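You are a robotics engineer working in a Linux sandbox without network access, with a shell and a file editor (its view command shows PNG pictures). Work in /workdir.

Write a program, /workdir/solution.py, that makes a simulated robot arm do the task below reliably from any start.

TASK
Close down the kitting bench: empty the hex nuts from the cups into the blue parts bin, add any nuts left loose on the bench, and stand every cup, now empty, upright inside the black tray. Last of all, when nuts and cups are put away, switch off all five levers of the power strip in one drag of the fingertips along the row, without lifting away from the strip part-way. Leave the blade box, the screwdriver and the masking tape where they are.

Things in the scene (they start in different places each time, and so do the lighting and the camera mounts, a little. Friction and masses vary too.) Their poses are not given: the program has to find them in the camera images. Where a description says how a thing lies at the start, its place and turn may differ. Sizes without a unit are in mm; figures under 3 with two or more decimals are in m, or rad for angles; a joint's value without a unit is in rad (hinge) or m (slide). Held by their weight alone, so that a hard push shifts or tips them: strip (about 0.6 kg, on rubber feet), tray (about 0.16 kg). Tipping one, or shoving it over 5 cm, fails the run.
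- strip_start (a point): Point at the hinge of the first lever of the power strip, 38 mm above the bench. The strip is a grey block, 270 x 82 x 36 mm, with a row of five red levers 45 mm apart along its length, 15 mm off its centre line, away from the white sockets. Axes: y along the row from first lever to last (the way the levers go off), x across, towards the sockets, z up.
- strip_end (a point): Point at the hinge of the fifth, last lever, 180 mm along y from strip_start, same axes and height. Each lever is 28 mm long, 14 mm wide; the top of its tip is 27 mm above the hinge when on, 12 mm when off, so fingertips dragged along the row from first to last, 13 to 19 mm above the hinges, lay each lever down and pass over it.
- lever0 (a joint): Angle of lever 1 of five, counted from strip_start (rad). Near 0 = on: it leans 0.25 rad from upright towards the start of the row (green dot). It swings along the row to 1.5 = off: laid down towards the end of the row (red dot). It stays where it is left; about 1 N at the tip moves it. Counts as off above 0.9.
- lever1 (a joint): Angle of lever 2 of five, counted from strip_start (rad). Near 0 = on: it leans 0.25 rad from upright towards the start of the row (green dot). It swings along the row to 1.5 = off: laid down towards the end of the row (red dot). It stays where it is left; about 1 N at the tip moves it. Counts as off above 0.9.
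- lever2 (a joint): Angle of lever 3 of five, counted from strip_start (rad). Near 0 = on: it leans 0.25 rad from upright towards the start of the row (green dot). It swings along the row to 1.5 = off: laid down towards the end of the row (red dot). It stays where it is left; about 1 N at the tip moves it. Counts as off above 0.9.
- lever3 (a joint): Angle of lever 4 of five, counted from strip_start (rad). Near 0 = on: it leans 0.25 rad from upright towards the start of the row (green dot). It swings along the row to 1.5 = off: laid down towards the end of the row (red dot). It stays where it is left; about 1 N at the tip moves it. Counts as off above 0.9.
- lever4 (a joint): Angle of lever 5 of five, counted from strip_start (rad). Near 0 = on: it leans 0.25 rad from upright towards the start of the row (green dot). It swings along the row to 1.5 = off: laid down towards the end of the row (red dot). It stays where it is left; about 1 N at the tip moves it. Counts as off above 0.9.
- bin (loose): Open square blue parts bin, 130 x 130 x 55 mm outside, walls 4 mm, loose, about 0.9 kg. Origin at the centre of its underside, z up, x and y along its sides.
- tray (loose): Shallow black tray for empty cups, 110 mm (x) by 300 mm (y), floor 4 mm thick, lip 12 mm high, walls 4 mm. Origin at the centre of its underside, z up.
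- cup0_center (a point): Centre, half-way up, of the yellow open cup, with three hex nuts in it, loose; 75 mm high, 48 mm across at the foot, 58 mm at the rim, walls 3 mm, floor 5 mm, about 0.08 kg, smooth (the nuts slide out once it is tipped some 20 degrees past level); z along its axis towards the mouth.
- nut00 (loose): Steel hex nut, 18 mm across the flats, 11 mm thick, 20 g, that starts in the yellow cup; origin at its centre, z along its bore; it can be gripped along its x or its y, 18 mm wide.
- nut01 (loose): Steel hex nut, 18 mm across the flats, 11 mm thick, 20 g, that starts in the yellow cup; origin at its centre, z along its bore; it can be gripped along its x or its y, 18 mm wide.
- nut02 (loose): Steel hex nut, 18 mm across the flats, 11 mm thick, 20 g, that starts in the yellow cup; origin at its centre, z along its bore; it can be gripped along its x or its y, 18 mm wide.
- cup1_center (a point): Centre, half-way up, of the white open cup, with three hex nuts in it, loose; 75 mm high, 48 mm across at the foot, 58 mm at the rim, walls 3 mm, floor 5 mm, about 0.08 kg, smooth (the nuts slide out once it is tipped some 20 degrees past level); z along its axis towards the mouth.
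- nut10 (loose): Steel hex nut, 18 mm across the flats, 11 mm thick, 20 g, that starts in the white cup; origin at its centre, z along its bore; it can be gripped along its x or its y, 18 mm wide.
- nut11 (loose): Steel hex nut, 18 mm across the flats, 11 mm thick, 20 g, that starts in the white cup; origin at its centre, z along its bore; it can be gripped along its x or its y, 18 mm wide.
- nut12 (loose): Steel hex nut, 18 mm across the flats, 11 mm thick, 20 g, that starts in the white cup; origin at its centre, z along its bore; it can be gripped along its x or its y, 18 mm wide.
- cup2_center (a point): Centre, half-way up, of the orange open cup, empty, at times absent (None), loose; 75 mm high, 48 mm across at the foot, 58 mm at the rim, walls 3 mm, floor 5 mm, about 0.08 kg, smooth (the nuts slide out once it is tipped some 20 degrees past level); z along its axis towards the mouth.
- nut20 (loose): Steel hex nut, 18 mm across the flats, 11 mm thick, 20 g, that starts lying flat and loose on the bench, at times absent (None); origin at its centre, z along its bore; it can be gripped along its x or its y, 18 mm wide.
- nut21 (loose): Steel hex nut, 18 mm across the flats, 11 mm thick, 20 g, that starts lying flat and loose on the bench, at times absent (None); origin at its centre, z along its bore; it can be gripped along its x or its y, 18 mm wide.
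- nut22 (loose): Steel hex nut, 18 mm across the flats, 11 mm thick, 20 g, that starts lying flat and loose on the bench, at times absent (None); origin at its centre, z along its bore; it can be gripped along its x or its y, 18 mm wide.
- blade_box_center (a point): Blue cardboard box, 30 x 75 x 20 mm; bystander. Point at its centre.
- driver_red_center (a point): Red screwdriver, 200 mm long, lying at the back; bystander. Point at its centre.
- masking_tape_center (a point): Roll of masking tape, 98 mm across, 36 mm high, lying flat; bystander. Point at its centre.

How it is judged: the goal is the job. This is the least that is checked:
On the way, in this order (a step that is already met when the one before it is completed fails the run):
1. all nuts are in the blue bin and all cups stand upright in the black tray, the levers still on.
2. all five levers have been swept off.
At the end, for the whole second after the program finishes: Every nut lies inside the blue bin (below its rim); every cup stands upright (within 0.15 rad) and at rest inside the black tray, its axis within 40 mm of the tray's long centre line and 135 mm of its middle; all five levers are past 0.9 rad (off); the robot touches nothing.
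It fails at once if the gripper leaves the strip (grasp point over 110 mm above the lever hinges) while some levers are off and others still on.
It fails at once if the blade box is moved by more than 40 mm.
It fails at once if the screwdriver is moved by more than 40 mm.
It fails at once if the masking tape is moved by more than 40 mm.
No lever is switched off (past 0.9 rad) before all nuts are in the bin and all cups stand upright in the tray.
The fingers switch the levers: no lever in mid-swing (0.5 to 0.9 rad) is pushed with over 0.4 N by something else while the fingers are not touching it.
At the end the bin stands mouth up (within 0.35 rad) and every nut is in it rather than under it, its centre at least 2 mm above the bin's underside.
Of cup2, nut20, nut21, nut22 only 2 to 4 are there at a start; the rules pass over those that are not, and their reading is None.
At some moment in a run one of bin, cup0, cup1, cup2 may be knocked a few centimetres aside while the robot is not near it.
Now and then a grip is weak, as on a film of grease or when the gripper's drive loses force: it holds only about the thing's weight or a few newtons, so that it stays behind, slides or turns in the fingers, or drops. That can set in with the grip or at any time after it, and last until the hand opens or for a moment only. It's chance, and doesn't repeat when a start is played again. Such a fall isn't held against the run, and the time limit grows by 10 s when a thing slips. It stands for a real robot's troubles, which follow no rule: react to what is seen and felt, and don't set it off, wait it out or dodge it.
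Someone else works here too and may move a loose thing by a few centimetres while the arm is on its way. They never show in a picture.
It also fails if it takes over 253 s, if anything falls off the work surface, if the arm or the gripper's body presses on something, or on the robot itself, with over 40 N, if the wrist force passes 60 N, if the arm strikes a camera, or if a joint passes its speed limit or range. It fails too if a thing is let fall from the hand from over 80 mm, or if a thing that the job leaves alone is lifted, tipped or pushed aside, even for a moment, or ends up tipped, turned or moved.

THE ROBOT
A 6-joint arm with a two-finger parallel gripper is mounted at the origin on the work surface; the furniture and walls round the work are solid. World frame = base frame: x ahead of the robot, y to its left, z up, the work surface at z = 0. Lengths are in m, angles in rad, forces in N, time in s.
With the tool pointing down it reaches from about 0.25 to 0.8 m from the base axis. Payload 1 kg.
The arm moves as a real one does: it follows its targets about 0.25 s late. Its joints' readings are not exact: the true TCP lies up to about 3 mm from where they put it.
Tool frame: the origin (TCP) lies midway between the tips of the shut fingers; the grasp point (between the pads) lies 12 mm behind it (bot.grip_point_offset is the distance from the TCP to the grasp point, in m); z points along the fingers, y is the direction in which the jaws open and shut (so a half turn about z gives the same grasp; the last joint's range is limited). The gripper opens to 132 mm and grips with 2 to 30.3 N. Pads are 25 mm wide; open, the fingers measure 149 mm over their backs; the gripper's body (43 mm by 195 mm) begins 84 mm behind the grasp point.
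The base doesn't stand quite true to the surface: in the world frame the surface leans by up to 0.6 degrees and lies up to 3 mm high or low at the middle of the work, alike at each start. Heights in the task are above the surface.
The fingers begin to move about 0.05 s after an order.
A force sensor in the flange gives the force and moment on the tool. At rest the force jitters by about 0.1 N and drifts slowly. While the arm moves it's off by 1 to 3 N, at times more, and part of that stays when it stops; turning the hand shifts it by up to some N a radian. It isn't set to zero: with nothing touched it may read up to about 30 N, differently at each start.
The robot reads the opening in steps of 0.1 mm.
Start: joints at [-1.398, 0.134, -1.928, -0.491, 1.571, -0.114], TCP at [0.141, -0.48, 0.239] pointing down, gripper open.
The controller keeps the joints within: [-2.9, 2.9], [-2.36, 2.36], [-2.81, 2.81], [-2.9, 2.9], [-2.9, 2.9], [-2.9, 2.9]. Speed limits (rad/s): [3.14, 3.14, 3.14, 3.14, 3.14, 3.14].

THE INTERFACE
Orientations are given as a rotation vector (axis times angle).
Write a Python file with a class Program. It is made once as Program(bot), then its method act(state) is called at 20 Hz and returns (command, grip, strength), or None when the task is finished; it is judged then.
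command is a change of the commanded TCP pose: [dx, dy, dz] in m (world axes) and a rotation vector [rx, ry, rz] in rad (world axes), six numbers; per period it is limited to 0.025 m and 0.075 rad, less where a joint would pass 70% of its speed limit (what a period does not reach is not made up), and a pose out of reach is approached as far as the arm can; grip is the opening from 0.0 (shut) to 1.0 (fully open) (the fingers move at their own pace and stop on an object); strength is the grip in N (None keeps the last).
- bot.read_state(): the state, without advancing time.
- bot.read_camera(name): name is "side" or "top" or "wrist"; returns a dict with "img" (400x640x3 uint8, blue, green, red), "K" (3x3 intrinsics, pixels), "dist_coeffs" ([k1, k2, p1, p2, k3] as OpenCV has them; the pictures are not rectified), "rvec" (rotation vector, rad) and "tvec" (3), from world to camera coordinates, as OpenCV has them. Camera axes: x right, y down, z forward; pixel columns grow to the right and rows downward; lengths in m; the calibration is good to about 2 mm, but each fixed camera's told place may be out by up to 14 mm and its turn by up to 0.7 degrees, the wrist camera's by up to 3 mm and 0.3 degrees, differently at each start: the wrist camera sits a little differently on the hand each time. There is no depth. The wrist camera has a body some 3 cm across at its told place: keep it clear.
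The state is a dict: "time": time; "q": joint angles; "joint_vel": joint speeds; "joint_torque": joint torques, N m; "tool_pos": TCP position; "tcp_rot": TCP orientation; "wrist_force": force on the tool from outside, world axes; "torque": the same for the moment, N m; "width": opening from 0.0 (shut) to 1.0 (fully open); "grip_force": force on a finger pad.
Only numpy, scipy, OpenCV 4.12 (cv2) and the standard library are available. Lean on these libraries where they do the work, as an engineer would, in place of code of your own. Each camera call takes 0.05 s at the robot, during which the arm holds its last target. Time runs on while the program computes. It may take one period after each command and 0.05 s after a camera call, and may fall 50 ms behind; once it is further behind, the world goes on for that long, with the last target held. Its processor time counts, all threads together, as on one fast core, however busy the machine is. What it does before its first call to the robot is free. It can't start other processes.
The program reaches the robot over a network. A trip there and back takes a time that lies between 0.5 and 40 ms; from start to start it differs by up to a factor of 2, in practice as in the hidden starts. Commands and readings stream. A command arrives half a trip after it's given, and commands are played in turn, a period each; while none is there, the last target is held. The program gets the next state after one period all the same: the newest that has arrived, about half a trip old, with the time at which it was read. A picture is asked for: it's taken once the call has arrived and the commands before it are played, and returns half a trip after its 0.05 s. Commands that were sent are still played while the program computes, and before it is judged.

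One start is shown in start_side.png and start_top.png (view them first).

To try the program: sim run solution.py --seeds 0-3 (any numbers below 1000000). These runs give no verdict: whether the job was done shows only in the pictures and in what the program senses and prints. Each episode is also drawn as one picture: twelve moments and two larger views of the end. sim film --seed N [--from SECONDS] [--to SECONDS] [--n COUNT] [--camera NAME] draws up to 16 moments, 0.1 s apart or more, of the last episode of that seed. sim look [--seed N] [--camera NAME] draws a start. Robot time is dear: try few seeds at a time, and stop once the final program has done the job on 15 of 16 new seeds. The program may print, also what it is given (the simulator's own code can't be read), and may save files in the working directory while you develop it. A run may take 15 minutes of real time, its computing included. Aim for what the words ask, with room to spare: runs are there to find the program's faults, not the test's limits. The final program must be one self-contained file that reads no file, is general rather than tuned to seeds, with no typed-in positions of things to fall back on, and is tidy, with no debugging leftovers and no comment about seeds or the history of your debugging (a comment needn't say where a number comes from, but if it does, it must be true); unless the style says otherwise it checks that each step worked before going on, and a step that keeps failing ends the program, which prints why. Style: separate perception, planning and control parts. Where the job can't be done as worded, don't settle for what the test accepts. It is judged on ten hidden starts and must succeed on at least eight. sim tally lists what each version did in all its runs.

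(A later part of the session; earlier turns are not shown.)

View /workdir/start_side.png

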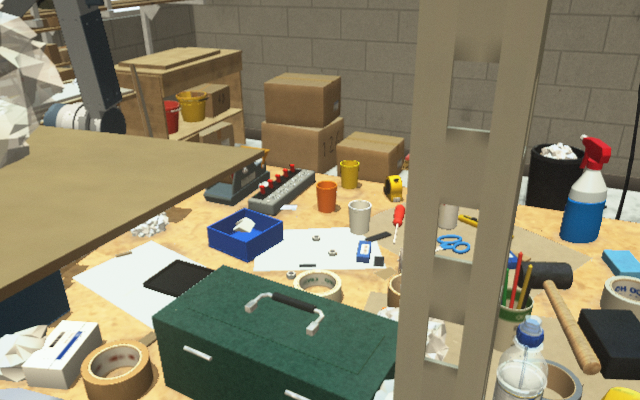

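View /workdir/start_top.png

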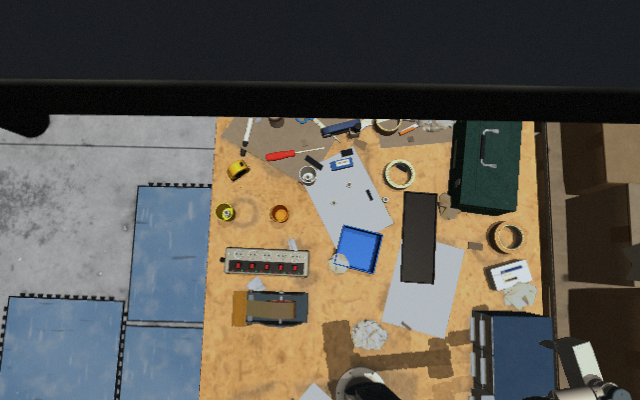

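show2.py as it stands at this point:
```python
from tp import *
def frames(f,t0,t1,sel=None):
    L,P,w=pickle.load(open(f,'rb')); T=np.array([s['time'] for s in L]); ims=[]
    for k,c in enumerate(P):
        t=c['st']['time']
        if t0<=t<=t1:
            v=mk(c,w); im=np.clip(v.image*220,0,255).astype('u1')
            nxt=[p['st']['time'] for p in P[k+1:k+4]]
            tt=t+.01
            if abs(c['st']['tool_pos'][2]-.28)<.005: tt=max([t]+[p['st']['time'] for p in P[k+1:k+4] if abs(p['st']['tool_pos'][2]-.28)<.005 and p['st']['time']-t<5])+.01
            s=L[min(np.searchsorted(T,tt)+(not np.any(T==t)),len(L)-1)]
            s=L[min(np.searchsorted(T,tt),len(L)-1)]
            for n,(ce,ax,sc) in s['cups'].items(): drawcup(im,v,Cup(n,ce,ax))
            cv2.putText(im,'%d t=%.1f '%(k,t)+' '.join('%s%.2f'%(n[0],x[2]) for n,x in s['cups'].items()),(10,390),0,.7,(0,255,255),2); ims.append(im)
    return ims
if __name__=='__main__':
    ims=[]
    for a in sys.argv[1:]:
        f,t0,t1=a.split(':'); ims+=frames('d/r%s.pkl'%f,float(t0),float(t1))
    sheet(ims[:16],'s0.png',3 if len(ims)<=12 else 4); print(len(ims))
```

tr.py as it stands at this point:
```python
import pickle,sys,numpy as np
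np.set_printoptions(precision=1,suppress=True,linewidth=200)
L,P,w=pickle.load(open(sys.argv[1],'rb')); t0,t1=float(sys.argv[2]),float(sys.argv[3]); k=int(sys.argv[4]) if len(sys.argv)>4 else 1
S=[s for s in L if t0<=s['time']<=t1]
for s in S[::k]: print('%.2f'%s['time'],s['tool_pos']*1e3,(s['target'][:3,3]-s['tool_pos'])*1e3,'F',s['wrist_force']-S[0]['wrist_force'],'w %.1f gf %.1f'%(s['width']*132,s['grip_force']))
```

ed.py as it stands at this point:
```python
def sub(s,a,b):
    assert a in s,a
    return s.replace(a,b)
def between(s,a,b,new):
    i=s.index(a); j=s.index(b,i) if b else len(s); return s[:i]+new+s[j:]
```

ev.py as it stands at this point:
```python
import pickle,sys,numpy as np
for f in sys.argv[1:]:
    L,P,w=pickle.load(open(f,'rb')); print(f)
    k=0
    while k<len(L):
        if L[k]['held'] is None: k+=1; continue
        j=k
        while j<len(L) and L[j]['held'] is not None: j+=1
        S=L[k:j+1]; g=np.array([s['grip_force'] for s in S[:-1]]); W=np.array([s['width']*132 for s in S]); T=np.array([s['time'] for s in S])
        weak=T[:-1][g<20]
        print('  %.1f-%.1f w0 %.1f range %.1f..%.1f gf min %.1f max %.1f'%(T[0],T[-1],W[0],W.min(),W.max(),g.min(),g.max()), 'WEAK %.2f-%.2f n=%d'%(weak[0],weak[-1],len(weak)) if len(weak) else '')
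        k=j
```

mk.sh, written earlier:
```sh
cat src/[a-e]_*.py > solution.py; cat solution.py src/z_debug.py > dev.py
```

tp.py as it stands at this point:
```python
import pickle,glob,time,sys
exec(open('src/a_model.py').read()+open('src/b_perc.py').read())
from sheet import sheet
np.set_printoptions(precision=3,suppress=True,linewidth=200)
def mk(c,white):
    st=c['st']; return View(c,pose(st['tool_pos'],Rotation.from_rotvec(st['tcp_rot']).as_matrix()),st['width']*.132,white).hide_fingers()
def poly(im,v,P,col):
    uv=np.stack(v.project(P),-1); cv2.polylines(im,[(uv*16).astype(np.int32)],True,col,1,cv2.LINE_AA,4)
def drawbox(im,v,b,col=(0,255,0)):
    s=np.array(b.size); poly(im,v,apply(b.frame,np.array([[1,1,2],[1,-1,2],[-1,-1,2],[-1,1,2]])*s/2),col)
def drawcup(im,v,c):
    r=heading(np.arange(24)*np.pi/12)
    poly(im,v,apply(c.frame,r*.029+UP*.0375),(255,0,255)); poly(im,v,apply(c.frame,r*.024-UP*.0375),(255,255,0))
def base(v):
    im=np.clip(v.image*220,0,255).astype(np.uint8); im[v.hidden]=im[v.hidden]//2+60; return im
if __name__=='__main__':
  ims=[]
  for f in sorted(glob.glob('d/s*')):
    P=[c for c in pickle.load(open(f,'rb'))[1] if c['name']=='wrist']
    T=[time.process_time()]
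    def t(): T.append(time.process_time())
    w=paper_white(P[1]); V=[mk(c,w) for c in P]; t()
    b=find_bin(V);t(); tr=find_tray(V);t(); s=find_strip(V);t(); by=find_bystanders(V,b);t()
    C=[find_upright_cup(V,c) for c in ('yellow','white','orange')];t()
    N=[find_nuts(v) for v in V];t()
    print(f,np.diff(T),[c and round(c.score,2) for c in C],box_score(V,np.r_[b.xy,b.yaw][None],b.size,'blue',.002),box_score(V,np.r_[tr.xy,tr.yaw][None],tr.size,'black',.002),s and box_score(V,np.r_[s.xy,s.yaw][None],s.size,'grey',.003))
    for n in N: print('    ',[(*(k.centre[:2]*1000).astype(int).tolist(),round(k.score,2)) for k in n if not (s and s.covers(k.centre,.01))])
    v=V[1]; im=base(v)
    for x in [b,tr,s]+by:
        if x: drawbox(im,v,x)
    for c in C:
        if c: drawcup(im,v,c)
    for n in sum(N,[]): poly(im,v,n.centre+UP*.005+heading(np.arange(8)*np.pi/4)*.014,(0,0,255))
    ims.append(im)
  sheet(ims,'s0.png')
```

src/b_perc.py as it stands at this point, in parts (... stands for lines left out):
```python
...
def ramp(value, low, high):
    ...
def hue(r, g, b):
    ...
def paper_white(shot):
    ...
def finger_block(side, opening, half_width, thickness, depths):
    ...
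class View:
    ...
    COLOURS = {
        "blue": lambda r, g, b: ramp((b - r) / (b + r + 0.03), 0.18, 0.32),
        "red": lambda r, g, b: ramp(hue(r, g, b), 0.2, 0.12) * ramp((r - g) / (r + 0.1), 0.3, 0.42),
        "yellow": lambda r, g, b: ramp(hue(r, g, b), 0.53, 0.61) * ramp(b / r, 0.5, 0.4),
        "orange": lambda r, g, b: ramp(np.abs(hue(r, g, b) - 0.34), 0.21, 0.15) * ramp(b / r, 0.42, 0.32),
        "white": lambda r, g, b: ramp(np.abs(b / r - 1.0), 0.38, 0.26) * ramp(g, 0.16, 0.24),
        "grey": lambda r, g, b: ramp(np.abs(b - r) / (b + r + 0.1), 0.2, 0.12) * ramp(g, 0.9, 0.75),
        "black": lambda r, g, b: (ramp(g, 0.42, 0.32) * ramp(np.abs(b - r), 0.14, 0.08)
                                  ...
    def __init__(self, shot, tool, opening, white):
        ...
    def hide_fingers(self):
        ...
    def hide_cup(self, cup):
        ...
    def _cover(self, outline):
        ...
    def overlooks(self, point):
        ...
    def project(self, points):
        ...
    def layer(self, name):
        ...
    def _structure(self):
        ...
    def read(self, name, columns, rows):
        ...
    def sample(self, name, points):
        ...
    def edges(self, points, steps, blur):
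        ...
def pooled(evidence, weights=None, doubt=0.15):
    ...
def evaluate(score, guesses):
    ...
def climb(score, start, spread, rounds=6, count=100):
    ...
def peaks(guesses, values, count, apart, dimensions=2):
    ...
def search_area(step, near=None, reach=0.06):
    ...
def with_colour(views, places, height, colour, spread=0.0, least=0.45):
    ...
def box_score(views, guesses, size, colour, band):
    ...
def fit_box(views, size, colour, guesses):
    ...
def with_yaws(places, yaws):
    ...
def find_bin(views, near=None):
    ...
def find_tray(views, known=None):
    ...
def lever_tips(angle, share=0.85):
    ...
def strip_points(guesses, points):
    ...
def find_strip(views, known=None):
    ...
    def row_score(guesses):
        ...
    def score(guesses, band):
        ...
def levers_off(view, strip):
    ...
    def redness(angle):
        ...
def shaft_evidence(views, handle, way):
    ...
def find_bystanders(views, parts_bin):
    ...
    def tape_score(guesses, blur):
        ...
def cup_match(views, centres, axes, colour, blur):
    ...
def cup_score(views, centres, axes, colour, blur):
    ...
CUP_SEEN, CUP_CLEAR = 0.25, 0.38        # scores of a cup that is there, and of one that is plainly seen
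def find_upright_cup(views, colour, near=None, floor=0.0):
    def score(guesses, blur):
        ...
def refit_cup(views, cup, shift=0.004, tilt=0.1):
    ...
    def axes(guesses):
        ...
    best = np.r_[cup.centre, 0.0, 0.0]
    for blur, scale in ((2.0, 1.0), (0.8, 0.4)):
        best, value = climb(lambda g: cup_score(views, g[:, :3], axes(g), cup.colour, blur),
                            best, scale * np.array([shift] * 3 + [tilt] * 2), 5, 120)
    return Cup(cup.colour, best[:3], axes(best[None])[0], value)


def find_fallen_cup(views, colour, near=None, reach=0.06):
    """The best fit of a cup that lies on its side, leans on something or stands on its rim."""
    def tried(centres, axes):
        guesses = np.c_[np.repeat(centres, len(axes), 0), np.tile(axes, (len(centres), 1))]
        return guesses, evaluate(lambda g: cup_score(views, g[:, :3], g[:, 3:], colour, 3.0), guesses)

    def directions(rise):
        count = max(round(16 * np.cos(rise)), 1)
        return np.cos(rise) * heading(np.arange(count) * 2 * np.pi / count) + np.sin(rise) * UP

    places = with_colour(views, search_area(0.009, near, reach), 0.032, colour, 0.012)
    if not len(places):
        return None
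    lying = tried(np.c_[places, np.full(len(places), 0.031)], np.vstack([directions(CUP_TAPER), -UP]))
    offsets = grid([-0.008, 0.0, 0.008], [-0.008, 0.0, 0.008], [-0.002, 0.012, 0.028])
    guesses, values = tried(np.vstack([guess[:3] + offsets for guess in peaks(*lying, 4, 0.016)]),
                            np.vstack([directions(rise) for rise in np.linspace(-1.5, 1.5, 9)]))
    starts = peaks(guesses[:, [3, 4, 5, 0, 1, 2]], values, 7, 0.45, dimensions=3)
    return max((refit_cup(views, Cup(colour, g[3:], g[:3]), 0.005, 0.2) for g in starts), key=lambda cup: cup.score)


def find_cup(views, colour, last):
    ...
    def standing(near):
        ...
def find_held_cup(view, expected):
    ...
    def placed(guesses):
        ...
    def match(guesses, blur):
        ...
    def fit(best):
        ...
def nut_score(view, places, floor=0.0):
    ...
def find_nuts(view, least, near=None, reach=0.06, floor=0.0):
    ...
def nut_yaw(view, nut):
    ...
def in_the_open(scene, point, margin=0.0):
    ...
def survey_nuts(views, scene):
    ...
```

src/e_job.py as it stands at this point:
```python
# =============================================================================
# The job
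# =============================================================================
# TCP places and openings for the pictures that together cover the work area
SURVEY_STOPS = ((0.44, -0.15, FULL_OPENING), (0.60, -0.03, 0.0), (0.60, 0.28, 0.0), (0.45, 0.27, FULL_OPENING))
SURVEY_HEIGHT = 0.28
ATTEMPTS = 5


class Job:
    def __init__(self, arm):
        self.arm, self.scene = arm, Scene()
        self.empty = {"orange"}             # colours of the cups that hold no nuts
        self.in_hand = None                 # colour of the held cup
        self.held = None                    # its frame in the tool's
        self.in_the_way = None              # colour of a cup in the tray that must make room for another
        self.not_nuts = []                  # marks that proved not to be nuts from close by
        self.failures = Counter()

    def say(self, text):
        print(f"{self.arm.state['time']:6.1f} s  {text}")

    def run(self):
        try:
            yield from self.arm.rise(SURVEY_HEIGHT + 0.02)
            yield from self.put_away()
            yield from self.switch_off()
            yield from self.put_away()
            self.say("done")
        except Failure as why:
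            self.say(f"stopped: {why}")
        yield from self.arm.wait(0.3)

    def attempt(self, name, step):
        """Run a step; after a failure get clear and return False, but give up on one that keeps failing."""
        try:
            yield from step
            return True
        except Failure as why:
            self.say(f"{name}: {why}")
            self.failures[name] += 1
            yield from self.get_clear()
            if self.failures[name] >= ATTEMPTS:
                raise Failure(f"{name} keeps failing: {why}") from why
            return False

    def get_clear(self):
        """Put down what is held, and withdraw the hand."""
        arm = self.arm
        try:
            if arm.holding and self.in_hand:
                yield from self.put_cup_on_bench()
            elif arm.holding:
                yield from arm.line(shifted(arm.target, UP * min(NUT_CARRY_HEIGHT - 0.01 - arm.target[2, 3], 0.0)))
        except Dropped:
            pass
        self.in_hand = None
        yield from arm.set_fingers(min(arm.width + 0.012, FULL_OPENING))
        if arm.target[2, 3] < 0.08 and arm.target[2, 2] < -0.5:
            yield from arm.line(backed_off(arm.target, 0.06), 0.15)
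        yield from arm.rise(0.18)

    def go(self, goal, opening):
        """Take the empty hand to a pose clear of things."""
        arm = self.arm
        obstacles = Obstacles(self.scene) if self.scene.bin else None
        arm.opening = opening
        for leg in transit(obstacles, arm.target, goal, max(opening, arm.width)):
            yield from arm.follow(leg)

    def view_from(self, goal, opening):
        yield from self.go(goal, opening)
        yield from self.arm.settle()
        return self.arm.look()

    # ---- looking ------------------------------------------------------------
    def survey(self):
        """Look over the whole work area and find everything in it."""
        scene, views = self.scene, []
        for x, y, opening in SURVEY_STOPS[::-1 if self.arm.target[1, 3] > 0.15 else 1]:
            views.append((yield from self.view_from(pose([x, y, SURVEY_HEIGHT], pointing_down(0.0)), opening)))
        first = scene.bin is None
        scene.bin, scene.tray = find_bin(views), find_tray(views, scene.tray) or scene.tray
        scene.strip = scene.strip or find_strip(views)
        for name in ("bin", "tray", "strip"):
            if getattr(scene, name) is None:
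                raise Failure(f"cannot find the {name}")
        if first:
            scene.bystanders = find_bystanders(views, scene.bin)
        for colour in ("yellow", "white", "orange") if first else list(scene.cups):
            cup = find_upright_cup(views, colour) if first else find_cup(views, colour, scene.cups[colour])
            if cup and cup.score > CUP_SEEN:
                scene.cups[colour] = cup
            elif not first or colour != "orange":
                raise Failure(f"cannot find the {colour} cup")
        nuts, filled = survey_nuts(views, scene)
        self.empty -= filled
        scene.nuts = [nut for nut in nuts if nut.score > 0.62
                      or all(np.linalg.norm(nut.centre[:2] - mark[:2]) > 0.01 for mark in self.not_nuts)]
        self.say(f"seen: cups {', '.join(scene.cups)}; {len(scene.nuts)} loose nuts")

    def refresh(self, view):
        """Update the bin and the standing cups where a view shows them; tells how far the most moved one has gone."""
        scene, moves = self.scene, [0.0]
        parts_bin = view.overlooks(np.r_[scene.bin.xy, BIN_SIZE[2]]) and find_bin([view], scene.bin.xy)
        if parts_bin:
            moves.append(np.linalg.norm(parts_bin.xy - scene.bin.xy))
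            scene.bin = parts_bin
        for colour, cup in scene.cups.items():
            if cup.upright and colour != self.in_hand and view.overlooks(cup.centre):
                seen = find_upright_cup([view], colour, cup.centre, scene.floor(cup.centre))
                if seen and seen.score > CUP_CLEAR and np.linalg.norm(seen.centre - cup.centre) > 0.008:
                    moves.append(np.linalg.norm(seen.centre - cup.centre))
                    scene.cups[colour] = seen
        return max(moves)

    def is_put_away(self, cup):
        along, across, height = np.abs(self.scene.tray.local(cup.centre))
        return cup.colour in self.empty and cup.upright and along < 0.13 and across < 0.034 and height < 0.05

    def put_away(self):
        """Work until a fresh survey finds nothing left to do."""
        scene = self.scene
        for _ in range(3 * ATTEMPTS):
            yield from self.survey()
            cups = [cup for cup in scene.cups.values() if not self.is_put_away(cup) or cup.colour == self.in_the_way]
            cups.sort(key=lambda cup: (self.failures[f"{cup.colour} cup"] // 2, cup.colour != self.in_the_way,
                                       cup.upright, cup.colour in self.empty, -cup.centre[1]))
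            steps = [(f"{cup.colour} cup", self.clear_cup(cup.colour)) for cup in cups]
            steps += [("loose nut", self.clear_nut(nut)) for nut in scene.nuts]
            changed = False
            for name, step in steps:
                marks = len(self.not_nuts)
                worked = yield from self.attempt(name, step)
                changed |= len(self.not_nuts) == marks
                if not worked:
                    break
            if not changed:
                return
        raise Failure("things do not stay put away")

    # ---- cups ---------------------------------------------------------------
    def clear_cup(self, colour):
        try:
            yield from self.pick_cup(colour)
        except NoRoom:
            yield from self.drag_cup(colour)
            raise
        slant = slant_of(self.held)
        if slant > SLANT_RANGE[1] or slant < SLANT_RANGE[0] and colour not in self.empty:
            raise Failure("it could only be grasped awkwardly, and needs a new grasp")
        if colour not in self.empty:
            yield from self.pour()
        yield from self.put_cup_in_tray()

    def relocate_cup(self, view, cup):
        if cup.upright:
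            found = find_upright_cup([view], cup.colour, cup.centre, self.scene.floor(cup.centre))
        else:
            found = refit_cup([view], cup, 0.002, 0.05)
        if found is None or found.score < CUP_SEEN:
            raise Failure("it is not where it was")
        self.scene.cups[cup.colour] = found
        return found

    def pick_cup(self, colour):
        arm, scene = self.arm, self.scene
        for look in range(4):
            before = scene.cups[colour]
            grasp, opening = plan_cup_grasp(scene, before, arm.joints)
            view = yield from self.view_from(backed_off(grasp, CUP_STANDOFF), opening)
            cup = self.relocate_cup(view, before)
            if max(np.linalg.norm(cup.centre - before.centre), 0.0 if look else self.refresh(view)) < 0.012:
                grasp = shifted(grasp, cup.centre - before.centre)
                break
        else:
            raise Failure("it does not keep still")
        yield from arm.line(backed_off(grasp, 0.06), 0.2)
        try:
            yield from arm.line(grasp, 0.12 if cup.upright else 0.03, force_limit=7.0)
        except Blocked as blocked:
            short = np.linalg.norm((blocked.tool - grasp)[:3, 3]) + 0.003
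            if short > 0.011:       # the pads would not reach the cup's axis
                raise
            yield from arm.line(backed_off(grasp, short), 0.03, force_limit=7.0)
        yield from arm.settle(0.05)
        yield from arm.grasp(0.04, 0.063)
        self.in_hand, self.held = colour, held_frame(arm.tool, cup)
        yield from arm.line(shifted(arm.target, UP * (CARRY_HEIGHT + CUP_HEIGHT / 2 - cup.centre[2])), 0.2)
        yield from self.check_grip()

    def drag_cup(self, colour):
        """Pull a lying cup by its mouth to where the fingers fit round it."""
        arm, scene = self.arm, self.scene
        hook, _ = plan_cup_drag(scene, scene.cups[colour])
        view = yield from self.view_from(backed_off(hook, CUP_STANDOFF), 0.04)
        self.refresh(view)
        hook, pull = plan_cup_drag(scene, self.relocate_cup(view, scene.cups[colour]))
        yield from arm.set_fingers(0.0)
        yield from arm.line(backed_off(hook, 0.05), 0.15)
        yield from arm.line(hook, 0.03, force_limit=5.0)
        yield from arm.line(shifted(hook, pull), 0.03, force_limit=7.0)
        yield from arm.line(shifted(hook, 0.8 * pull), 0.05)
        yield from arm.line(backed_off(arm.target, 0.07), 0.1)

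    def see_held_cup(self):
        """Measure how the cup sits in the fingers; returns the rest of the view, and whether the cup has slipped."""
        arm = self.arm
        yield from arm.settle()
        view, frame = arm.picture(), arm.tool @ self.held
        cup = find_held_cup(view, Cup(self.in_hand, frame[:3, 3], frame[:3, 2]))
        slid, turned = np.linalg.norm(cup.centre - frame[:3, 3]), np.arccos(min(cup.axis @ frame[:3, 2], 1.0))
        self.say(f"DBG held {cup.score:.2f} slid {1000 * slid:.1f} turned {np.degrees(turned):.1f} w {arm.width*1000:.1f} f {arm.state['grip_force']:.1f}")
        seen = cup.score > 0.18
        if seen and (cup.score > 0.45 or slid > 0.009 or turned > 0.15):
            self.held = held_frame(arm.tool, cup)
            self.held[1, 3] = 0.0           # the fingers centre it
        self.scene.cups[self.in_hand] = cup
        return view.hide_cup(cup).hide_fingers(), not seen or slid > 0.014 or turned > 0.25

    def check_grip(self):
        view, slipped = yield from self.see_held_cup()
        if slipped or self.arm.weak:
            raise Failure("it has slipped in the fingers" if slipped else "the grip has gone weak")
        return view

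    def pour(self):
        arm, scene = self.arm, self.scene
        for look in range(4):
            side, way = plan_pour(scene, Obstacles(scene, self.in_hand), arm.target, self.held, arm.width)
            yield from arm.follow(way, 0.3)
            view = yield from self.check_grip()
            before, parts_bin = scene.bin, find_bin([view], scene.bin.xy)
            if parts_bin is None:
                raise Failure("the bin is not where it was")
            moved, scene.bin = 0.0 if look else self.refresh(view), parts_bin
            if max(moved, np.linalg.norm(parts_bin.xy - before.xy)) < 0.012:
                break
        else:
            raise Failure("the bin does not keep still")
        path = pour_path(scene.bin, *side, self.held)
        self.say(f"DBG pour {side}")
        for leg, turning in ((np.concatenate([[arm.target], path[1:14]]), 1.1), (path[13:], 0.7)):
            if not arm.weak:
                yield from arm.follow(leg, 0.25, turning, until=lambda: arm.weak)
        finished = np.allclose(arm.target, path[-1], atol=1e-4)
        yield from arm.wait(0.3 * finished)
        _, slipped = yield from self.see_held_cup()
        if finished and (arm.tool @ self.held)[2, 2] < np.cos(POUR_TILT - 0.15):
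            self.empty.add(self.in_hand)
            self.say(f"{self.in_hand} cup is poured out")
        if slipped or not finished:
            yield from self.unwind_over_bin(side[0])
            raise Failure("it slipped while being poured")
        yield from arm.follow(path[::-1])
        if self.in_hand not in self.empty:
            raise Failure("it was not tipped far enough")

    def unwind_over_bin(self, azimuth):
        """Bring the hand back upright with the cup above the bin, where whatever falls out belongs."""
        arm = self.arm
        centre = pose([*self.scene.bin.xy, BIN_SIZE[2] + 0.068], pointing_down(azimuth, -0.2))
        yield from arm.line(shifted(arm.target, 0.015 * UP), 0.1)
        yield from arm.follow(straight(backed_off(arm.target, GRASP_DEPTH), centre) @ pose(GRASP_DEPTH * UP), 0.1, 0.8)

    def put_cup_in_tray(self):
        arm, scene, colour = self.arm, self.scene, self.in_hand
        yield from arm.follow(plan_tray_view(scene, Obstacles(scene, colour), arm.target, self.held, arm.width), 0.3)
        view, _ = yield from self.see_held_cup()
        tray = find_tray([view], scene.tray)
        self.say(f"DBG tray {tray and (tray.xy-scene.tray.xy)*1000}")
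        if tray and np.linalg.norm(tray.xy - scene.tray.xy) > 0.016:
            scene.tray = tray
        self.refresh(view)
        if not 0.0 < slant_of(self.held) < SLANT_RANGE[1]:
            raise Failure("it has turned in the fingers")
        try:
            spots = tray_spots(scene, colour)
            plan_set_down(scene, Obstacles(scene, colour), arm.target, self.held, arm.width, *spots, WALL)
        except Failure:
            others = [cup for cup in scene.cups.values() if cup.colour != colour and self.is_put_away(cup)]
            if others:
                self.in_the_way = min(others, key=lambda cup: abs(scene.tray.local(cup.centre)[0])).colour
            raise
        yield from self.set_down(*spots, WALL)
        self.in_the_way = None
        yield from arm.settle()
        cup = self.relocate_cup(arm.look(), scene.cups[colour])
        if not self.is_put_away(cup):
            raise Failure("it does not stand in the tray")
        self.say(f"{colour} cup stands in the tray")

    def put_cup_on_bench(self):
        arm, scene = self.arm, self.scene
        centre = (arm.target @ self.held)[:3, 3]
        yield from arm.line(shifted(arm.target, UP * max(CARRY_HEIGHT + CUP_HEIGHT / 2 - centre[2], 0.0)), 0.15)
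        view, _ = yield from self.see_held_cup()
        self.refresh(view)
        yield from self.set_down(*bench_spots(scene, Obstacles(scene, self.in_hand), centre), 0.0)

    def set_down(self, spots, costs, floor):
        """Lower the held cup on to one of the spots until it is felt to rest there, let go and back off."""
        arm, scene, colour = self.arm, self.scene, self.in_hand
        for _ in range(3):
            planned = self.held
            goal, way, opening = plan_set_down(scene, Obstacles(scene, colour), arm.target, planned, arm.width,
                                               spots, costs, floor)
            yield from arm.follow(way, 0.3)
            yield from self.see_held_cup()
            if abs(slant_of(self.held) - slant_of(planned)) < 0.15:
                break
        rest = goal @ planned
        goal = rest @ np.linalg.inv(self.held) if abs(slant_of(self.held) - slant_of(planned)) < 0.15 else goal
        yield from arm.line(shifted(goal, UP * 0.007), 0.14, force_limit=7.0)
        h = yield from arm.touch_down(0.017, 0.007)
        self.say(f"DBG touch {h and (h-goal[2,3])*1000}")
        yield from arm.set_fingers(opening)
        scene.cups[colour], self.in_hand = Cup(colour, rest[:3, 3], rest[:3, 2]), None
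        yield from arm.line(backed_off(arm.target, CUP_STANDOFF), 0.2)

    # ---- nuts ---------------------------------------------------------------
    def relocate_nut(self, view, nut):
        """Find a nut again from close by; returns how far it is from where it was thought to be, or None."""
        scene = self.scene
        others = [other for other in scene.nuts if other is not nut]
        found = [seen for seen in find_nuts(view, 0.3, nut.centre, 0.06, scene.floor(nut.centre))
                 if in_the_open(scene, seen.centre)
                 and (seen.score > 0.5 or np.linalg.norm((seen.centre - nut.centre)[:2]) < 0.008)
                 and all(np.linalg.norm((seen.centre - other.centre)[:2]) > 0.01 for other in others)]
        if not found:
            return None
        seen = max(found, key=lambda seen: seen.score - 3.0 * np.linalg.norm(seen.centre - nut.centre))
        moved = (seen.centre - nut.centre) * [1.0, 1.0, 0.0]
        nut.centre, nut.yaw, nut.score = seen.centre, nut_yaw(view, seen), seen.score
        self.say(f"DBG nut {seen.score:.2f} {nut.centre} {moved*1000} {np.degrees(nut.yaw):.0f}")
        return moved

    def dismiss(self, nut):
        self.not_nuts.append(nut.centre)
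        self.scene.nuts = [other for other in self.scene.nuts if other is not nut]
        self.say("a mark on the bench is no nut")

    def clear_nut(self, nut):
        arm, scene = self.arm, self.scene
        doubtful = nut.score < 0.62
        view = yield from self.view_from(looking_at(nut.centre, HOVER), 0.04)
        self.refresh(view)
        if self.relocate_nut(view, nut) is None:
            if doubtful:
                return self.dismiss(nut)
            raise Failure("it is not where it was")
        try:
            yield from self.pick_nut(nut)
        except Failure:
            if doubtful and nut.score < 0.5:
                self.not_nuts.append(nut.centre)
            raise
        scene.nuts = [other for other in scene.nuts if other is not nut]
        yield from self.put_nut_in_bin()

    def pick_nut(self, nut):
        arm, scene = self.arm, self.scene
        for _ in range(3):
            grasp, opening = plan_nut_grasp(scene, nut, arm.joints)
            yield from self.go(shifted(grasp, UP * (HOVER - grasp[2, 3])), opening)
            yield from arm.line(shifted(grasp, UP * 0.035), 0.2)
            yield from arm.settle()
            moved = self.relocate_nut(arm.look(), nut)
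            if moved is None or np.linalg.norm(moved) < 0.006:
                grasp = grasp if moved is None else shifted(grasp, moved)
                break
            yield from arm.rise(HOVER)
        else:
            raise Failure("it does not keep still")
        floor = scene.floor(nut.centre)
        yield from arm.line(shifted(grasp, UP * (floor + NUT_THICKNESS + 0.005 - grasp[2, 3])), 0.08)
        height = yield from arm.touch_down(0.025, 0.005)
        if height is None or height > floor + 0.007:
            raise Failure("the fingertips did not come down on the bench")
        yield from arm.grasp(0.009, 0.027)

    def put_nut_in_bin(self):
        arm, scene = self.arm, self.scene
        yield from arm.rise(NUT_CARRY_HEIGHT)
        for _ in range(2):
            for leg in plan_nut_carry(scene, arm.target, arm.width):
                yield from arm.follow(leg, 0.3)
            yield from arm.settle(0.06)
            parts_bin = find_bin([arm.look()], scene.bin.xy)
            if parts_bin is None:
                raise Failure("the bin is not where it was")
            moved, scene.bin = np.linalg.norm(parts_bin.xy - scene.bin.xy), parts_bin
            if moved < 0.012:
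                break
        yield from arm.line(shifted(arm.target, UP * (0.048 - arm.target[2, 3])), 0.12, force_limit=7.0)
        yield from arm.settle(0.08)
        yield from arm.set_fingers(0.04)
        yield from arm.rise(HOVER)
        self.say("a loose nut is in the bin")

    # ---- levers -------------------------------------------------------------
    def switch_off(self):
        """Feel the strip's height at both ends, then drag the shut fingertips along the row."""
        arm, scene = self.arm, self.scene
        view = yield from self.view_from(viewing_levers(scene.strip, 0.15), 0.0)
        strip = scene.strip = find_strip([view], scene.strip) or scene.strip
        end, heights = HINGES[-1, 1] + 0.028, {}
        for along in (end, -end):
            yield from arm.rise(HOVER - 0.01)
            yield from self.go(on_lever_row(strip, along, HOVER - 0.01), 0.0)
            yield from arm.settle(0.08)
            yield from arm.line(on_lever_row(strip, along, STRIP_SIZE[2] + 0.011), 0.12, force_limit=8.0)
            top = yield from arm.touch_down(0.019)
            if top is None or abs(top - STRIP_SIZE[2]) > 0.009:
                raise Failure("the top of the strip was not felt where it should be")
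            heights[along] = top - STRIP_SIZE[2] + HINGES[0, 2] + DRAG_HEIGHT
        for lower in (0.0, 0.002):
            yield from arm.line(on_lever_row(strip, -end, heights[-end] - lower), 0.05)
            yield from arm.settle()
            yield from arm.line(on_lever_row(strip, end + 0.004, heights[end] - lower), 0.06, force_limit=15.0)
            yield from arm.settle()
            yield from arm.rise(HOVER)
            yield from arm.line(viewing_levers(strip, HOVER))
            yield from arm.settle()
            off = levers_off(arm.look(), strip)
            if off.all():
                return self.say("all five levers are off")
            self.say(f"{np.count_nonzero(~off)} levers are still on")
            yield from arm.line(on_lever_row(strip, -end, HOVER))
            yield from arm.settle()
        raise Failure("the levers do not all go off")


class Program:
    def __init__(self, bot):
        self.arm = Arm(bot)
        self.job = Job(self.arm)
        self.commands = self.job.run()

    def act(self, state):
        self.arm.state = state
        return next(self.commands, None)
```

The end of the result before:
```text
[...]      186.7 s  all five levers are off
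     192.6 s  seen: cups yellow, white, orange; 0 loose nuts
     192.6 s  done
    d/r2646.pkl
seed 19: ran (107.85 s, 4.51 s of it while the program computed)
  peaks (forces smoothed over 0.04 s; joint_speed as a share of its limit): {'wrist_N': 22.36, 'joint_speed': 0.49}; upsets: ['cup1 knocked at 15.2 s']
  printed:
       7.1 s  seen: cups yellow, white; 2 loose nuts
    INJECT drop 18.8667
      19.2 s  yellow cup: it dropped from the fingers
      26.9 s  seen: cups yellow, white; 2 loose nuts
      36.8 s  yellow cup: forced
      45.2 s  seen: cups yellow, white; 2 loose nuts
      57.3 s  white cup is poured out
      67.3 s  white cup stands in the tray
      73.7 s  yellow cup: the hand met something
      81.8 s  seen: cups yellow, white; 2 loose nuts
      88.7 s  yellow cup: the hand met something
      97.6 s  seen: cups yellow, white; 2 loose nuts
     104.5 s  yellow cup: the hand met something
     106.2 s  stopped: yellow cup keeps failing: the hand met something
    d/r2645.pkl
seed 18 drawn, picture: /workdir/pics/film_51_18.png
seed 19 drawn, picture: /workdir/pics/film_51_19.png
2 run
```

```bash
cd /workdir; python3 show2.py 2646:44:45.5 2646:89:102.5  2645:21:23 2645:28:41.5 2645:68:78 2645:83:88; python3 tr.py d/r2645.pkl 71.5 73.8 2
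```

View /workdir/s0.png

```text
9
71.52 [440.7   3.2  74.2] [-2.2  3.3 -8.7] F [0. 0. 0.] w 70.1 gf 0.0
71.62 [440.    4.2  71.6] [-2.2  3.3 -8.7] F [ 0.6 -0.9 -0.2] w 70.1 gf 0.0
71.72 [439.4   5.1  69. ] [-2.2  3.3 -8.7] F [-0.3 -1.8 -1. ] w 70.1 gf 0.0
71.82 [438.7   6.1  66.3] [-2.2  3.3 -8.8] F [ 0.7 -1.5 -0.1] w 70.1 gf 0.0
71.92 [438.    7.1  63.7] [-2.2  3.3 -8.8] F [ 0.5 -2.2 -0.6] w 70.1 gf 0.0
72.02 [437.3   8.1  61. ] [-2.2  3.3 -8.8] F [ 0.2 -1.7  0.2] w 70.1 gf 0.0
72.12 [436.6   9.1  58.3] [-2.2  3.3 -8.8] F [ 0.7 -1.3 -0.1] w 70.1 gf 0.0
72.22 [436.   10.1  55.7] [-2.2  3.3 -8.8] F [ 0.8 -2.8 -0.7] w 70.1 gf 0.0
72.32 [435.3  11.   53. ] [-2.2  3.3 -8.8] F [ 1.  -2.2 -0.4] w 70.1 gf 0.0
72.42 [434.6  12.   50.3] [-2.2  3.3 -8.8] F [-0.3 -1.  -0.7] w 70.1 gf 0.0
72.52 [433.9  13.   47.7] [-2.2  3.3 -8.8] F [ 1.1 -0.9 -0.5] w 70.1 gf 0.0
72.62 [433.2  14.   45. ] [-2.2  3.3 -8.8] F [ 1.  -0.8 -0.9] w 70.1 gf 0.0
72.72 [432.6  15.   42.3] [-2.2  3.3 -8.8] F [ 0.9 -0.8 -1.1] w 70.1 gf 0.0
72.82 [431.9  16.   39.7] [-2.2  3.3 -8.8] F [ 0.2 -1.4 -0.9] w 70.1 gf 0.0
72.92 [432.1  16.9  37.5] [-3.   3.3 -9.1] F [ 0.5 -2.5  5.1] w 70.1 gf 3.0
73.02 [434.   17.5  36.5] [-4.3  1.8 -5.7] F [ 1.1 -2.1 10.8] w 70.1 gf 5.7
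73.12 [435.8  18.2  35.6] [-5.4  0.1 -2.1] F [ 3.5 -2.8 14.4] w 70.1 gf 8.0
73.22 [436.3  18.4  35.4] [-5.3 -1.   0.8] F [ 4.  -3.5 15.5] w 70.1 gf 8.1
73.32 [436.3  18.4  35.4] [-4.6 -2.   3.5] F [ 4.5 -3.5 15.9] w 70.1 gf 8.4
73.42 [435.4  18.7  35.6] [-3.  -3.3  5.9] F [ 4.5 -4.  16.8] w 70.1 gf 9.3
73.52 [433.7  18.9  36.6] [-0.6 -4.5  7.6] F [ 3.5 -3.2 11.6] w 70.1 gf 6.3
73.62 [431.6  18.9  37.4] [ 2.1 -5.5  9.5] F [ 1.7 -3.1  5.9] w 70.1 gf 3.5
73.72 [429.7  19.   38.3] [ 4.1 -5.6  8.5] F [ 0.7 -2.3  0.6] w 70.1 gf 0.6
```

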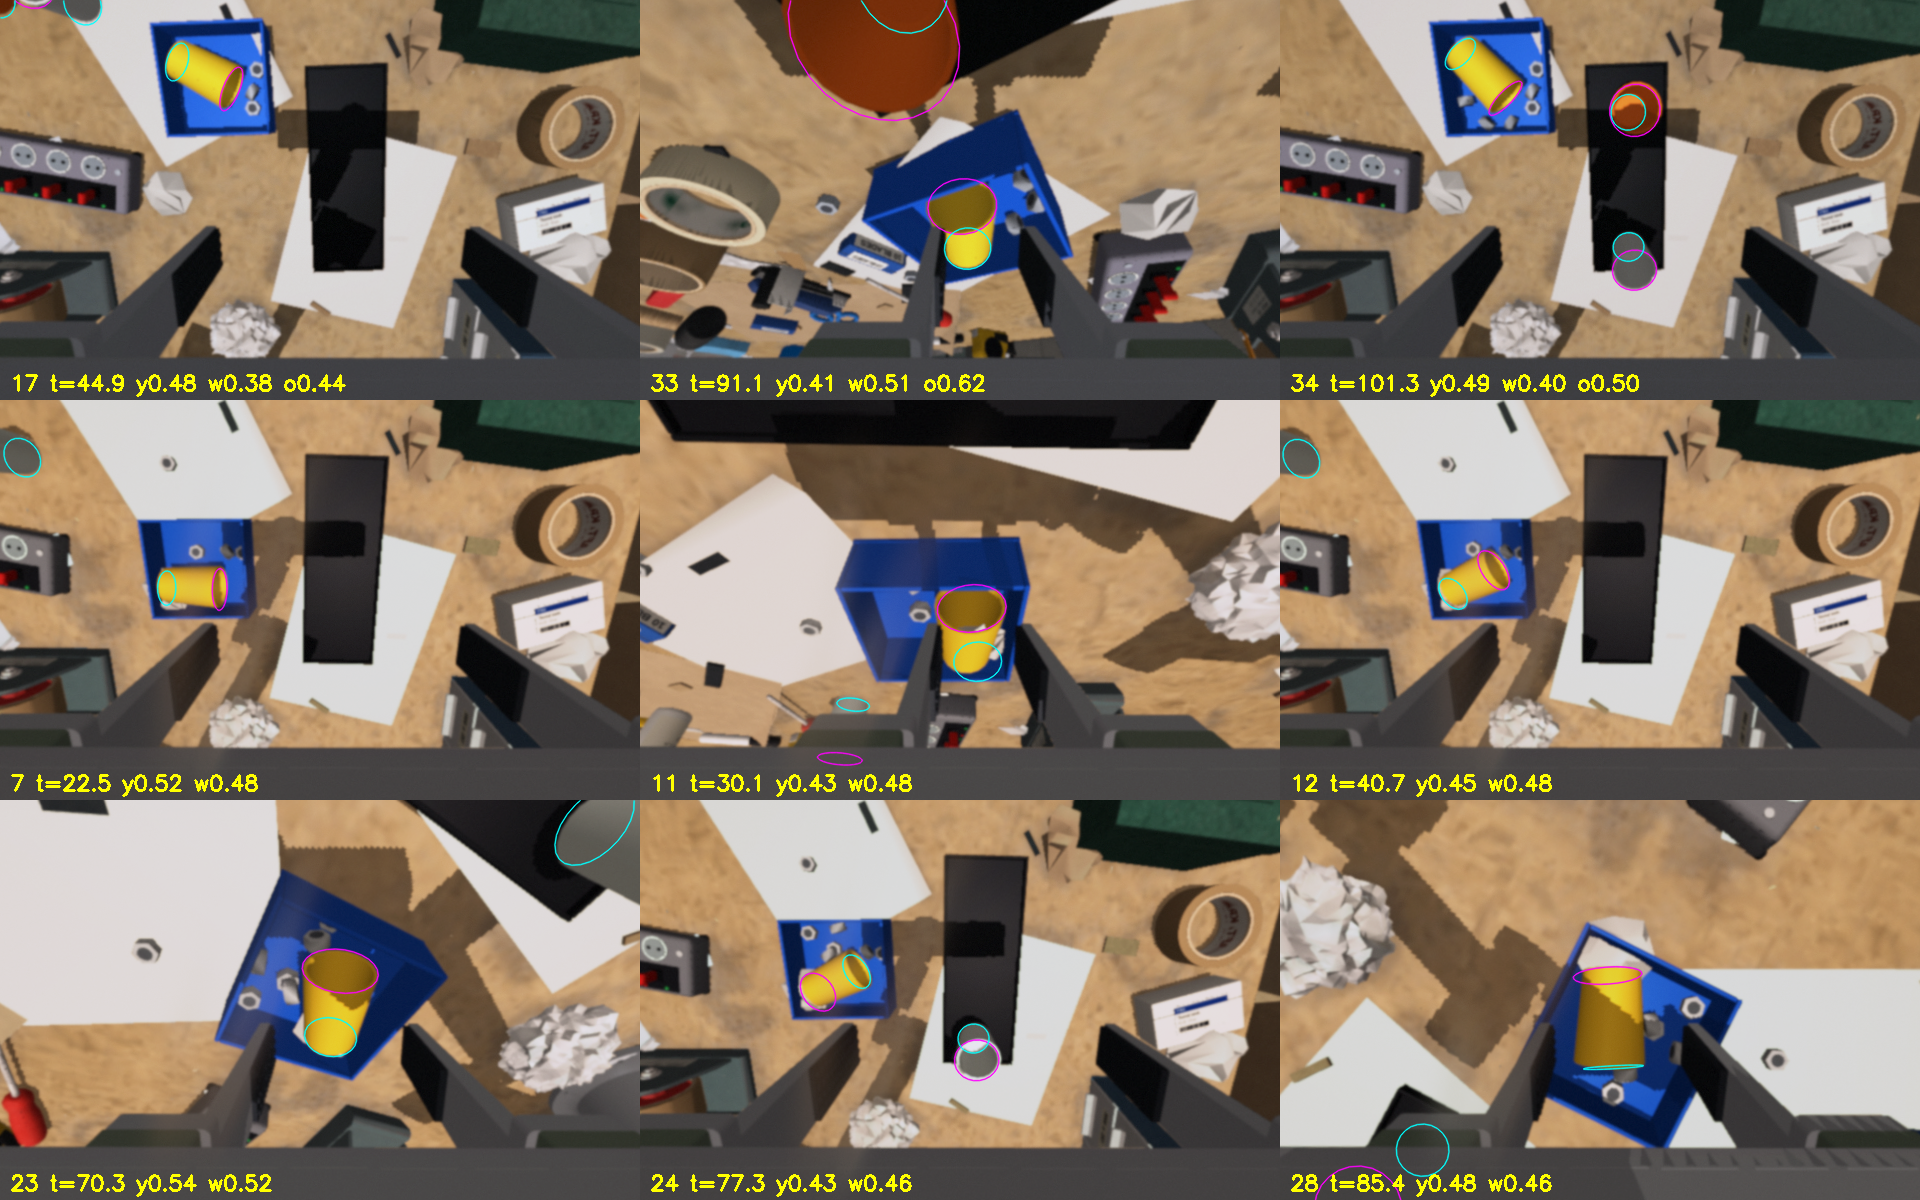

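```bash
cd /workdir; python3 - <<'E'
from ed import *
s=open('src/b_perc.py').read()
s=sub(s,'''def find_fallen_cup''','''def refit_fallen_cup(views, cup):
    """Refit a cup both ways round, as its two ends look much alike."""
    reverse = replace(cup, axis=unit(2 * CUP_TAPER * UP - cup.axis))
    return max((refit_cup(views, start, 0.003, 0.08) for start in (cup, reverse)), key=lambda fit: fit.score)


def find_fallen_cup''')
s=sub(s,'''    return max((refit_cup(views, Cup(colour, g[3:], g[:3]), 0.005, 0.2) for g in starts), key=lambda cup: cup.score)''','''    fits = [refit_cup(views, Cup(colour, g[3:], g[:3]), 0.005, 0.2) for g in starts]
    return refit_fallen_cup(views, max(fits, key=lambda fit: fit.score))''')
open('src/b_perc.py','w').write(s)
s=open('src/e_job.py').read()
s=sub(s,"found = refit_cup([view], cup, 0.002, 0.05)","found = refit_fallen_cup([view], cup)")
s=sub(s,"if short > 0.011:       # the pads would not reach the cup's axis","if short > 0.016:       # the pads would not reach the cup's widest line")
s=sub(s,'''            if max(np.linalg.norm(cup.centre - before.centre), 0.0 if look else self.refresh(view)) < 0.012:''','''            moved = np.linalg.norm(cup.centre - before.centre) + 0.05 * np.linalg.norm(cup.axis - before.axis)
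            if max(moved, 0.0 if look else self.refresh(view)) < 0.012:''')
open('src/e_job.py','w').write(s)
E
sh mk.sh; sim run dev.py --seeds 30-37 > log.txt; grep -v "DBG\|poured out\|stands in\|is in the bin\|printed\|drawn" log.txt;  python3 ev.py $(grep -o 'd/r.*pkl' log.txt) | grep "WEAK\|pkl"; grep -h "held" log.txt | awk '$7>6 || $9>7 || $5<.33'
```

```text
seed 30: ran (141.72 s, 2.86 s of it while the program computed)
  peaks (forces smoothed over 0.04 s; joint_speed as a share of its limit): {'wrist_N': 11.52, 'joint_speed': 0.42}
       7.0 s  seen: cups yellow, white, orange; 4 loose nuts
     106.6 s  a mark on the bench is no nut
     112.6 s  seen: cups yellow, white, orange; 0 loose nuts
     133.2 s  all five levers are off
     139.2 s  seen: cups yellow, white, orange; 0 loose nuts
     139.2 s  done
    d/r2738.pkl
seed 31: ran (129.09 s, 2.77 s of it while the program computed)
  peaks (forces smoothed over 0.04 s; joint_speed as a share of its limit): {'wrist_N': 11.8, 'joint_speed': 0.5}; upsets: ['bin was moved 18 mm at 15.7 s', 'cup2 knocked at 39.8 s']
       7.1 s  seen: cups yellow, white, orange; 2 loose nuts
     101.0 s  seen: cups yellow, white, orange; 0 loose nuts
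     121.0 s  all five levers are off
     126.9 s  seen: cups yellow, white, orange; 0 loose nuts
     126.9 s  done
    d/r2741.pkl
seed 32: ran (118.61 s, 2.83 s of it while the program computed)
  peaks (forces smoothed over 0.04 s; joint_speed as a share of its limit): {'wrist_N': 12.04, 'joint_speed': 0.48}; upsets: ['cup2 knocked at 21.4 s']
       7.1 s  seen: cups yellow, white, orange; 2 loose nuts
      82.3 s  a mark on the bench is no nut
      88.2 s  seen: cups yellow, white, orange; 0 loose nuts
     109.0 s  all five levers are off
     114.8 s  seen: cups yellow, white, orange; 1 loose nuts
     116.8 s  a mark on the bench is no nut
     116.8 s  done
    d/r2740.pkl
seed 33: ran (9.16 s, 0.34 s of it while the program computed)
  peaks (forces smoothed over 0.04 s; joint_speed as a share of its limit): {'wrist_N': 0.93, 'joint_speed': 0.33}
       7.1 s  stopped: cannot find the tray
    d/r2742.pkl
seed 34: ran (117.97 s, 2.76 s of it while the program computed)
  peaks (forces smoothed over 0.04 s; joint_speed as a share of its limit): {'wrist_N': 11.83, 'joint_speed': 0.49}
       7.0 s  seen: cups yellow, white, orange; 2 loose nuts
      83.2 s  a mark on the bench is no nut
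      89.2 s  seen: cups yellow, white, orange; 0 loose nuts
     109.8 s  all five levers are off
     115.7 s  seen: cups yellow, white, orange; 0 loose nuts
     115.7 s  done
    d/r2770.pkl
seed 35: ran (147.14 s, 2.32 s of it while the program computed)
  peaks (forces smoothed over 0.04 s; joint_speed as a share of its limit): {'wrist_N': 11.82, 'joint_speed': 0.4}; upsets: ['bin was moved 22 mm at 3.6 s']
       7.0 s  seen: cups yellow, white, orange; 5 loose nuts
     109.6 s  a mark on the bench is no nut
     111.7 s  a mark on the bench is no nut
     117.7 s  seen: cups yellow, white, orange; 0 loose nuts
     137.5 s  all five levers are off
     143.4 s  seen: cups yellow, white, orange; 1 loose nuts
     145.5 s  a mark on the bench is no nut
     145.5 s  done
    d/r2787.pkl
seed 36: ran (139.45 s, 2.58 s of it while the program computed)
  peaks (forces smoothed over 0.04 s; joint_speed as a share of its limit): {'wrist_N': 16.09, 'joint_speed': 0.49}; upsets: ['cup0 knocked at 52.4 s']
       7.0 s  seen: cups yellow, white, orange; 3 loose nuts
     111.5 s  seen: cups yellow, white, orange; 0 loose nuts
     131.4 s  all five levers are off
     137.3 s  seen: cups yellow, white, orange; 0 loose nuts
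     137.3 s  done
    d/r2795.pkl
seed 37: ran (139.51 s, 2.23 s of it while the program computed)
  peaks (forces smoothed over 0.04 s; joint_speed as a share of its limit): {'wrist_N': 10.17, 'joint_speed': 0.5}
       7.0 s  seen: cups yellow, white, orange; 3 loose nuts
      94.6 s  a mark on the bench is no nut
     100.7 s  seen: cups yellow, white, orange; 0 loose nuts
     121.1 s  all five levers are off
     127.0 s  seen: cups yellow, white, orange; 1 loose nuts
     135.9 s  loose nut: the fingers shut to 0 mm
     137.9 s  done
    d/r2798.pkl
8 run
d/r2738.pkl
d/r2741.pkl
  60.0-67.9 w0 53.9 range 53.5..53.9 gf min 5.9 max 25.0 WEAK 61.48-62.03 n=12
d/r2740.pkl
  35.2-49.7 w0 53.8 range 53.8..54.7 gf min 5.4 max 25.0 WEAK 35.30-35.60 n=7
d/r2742.pkl
d/r2770.pkl
d/r2787.pkl
d/r2795.pkl
d/r2798.pkl
```

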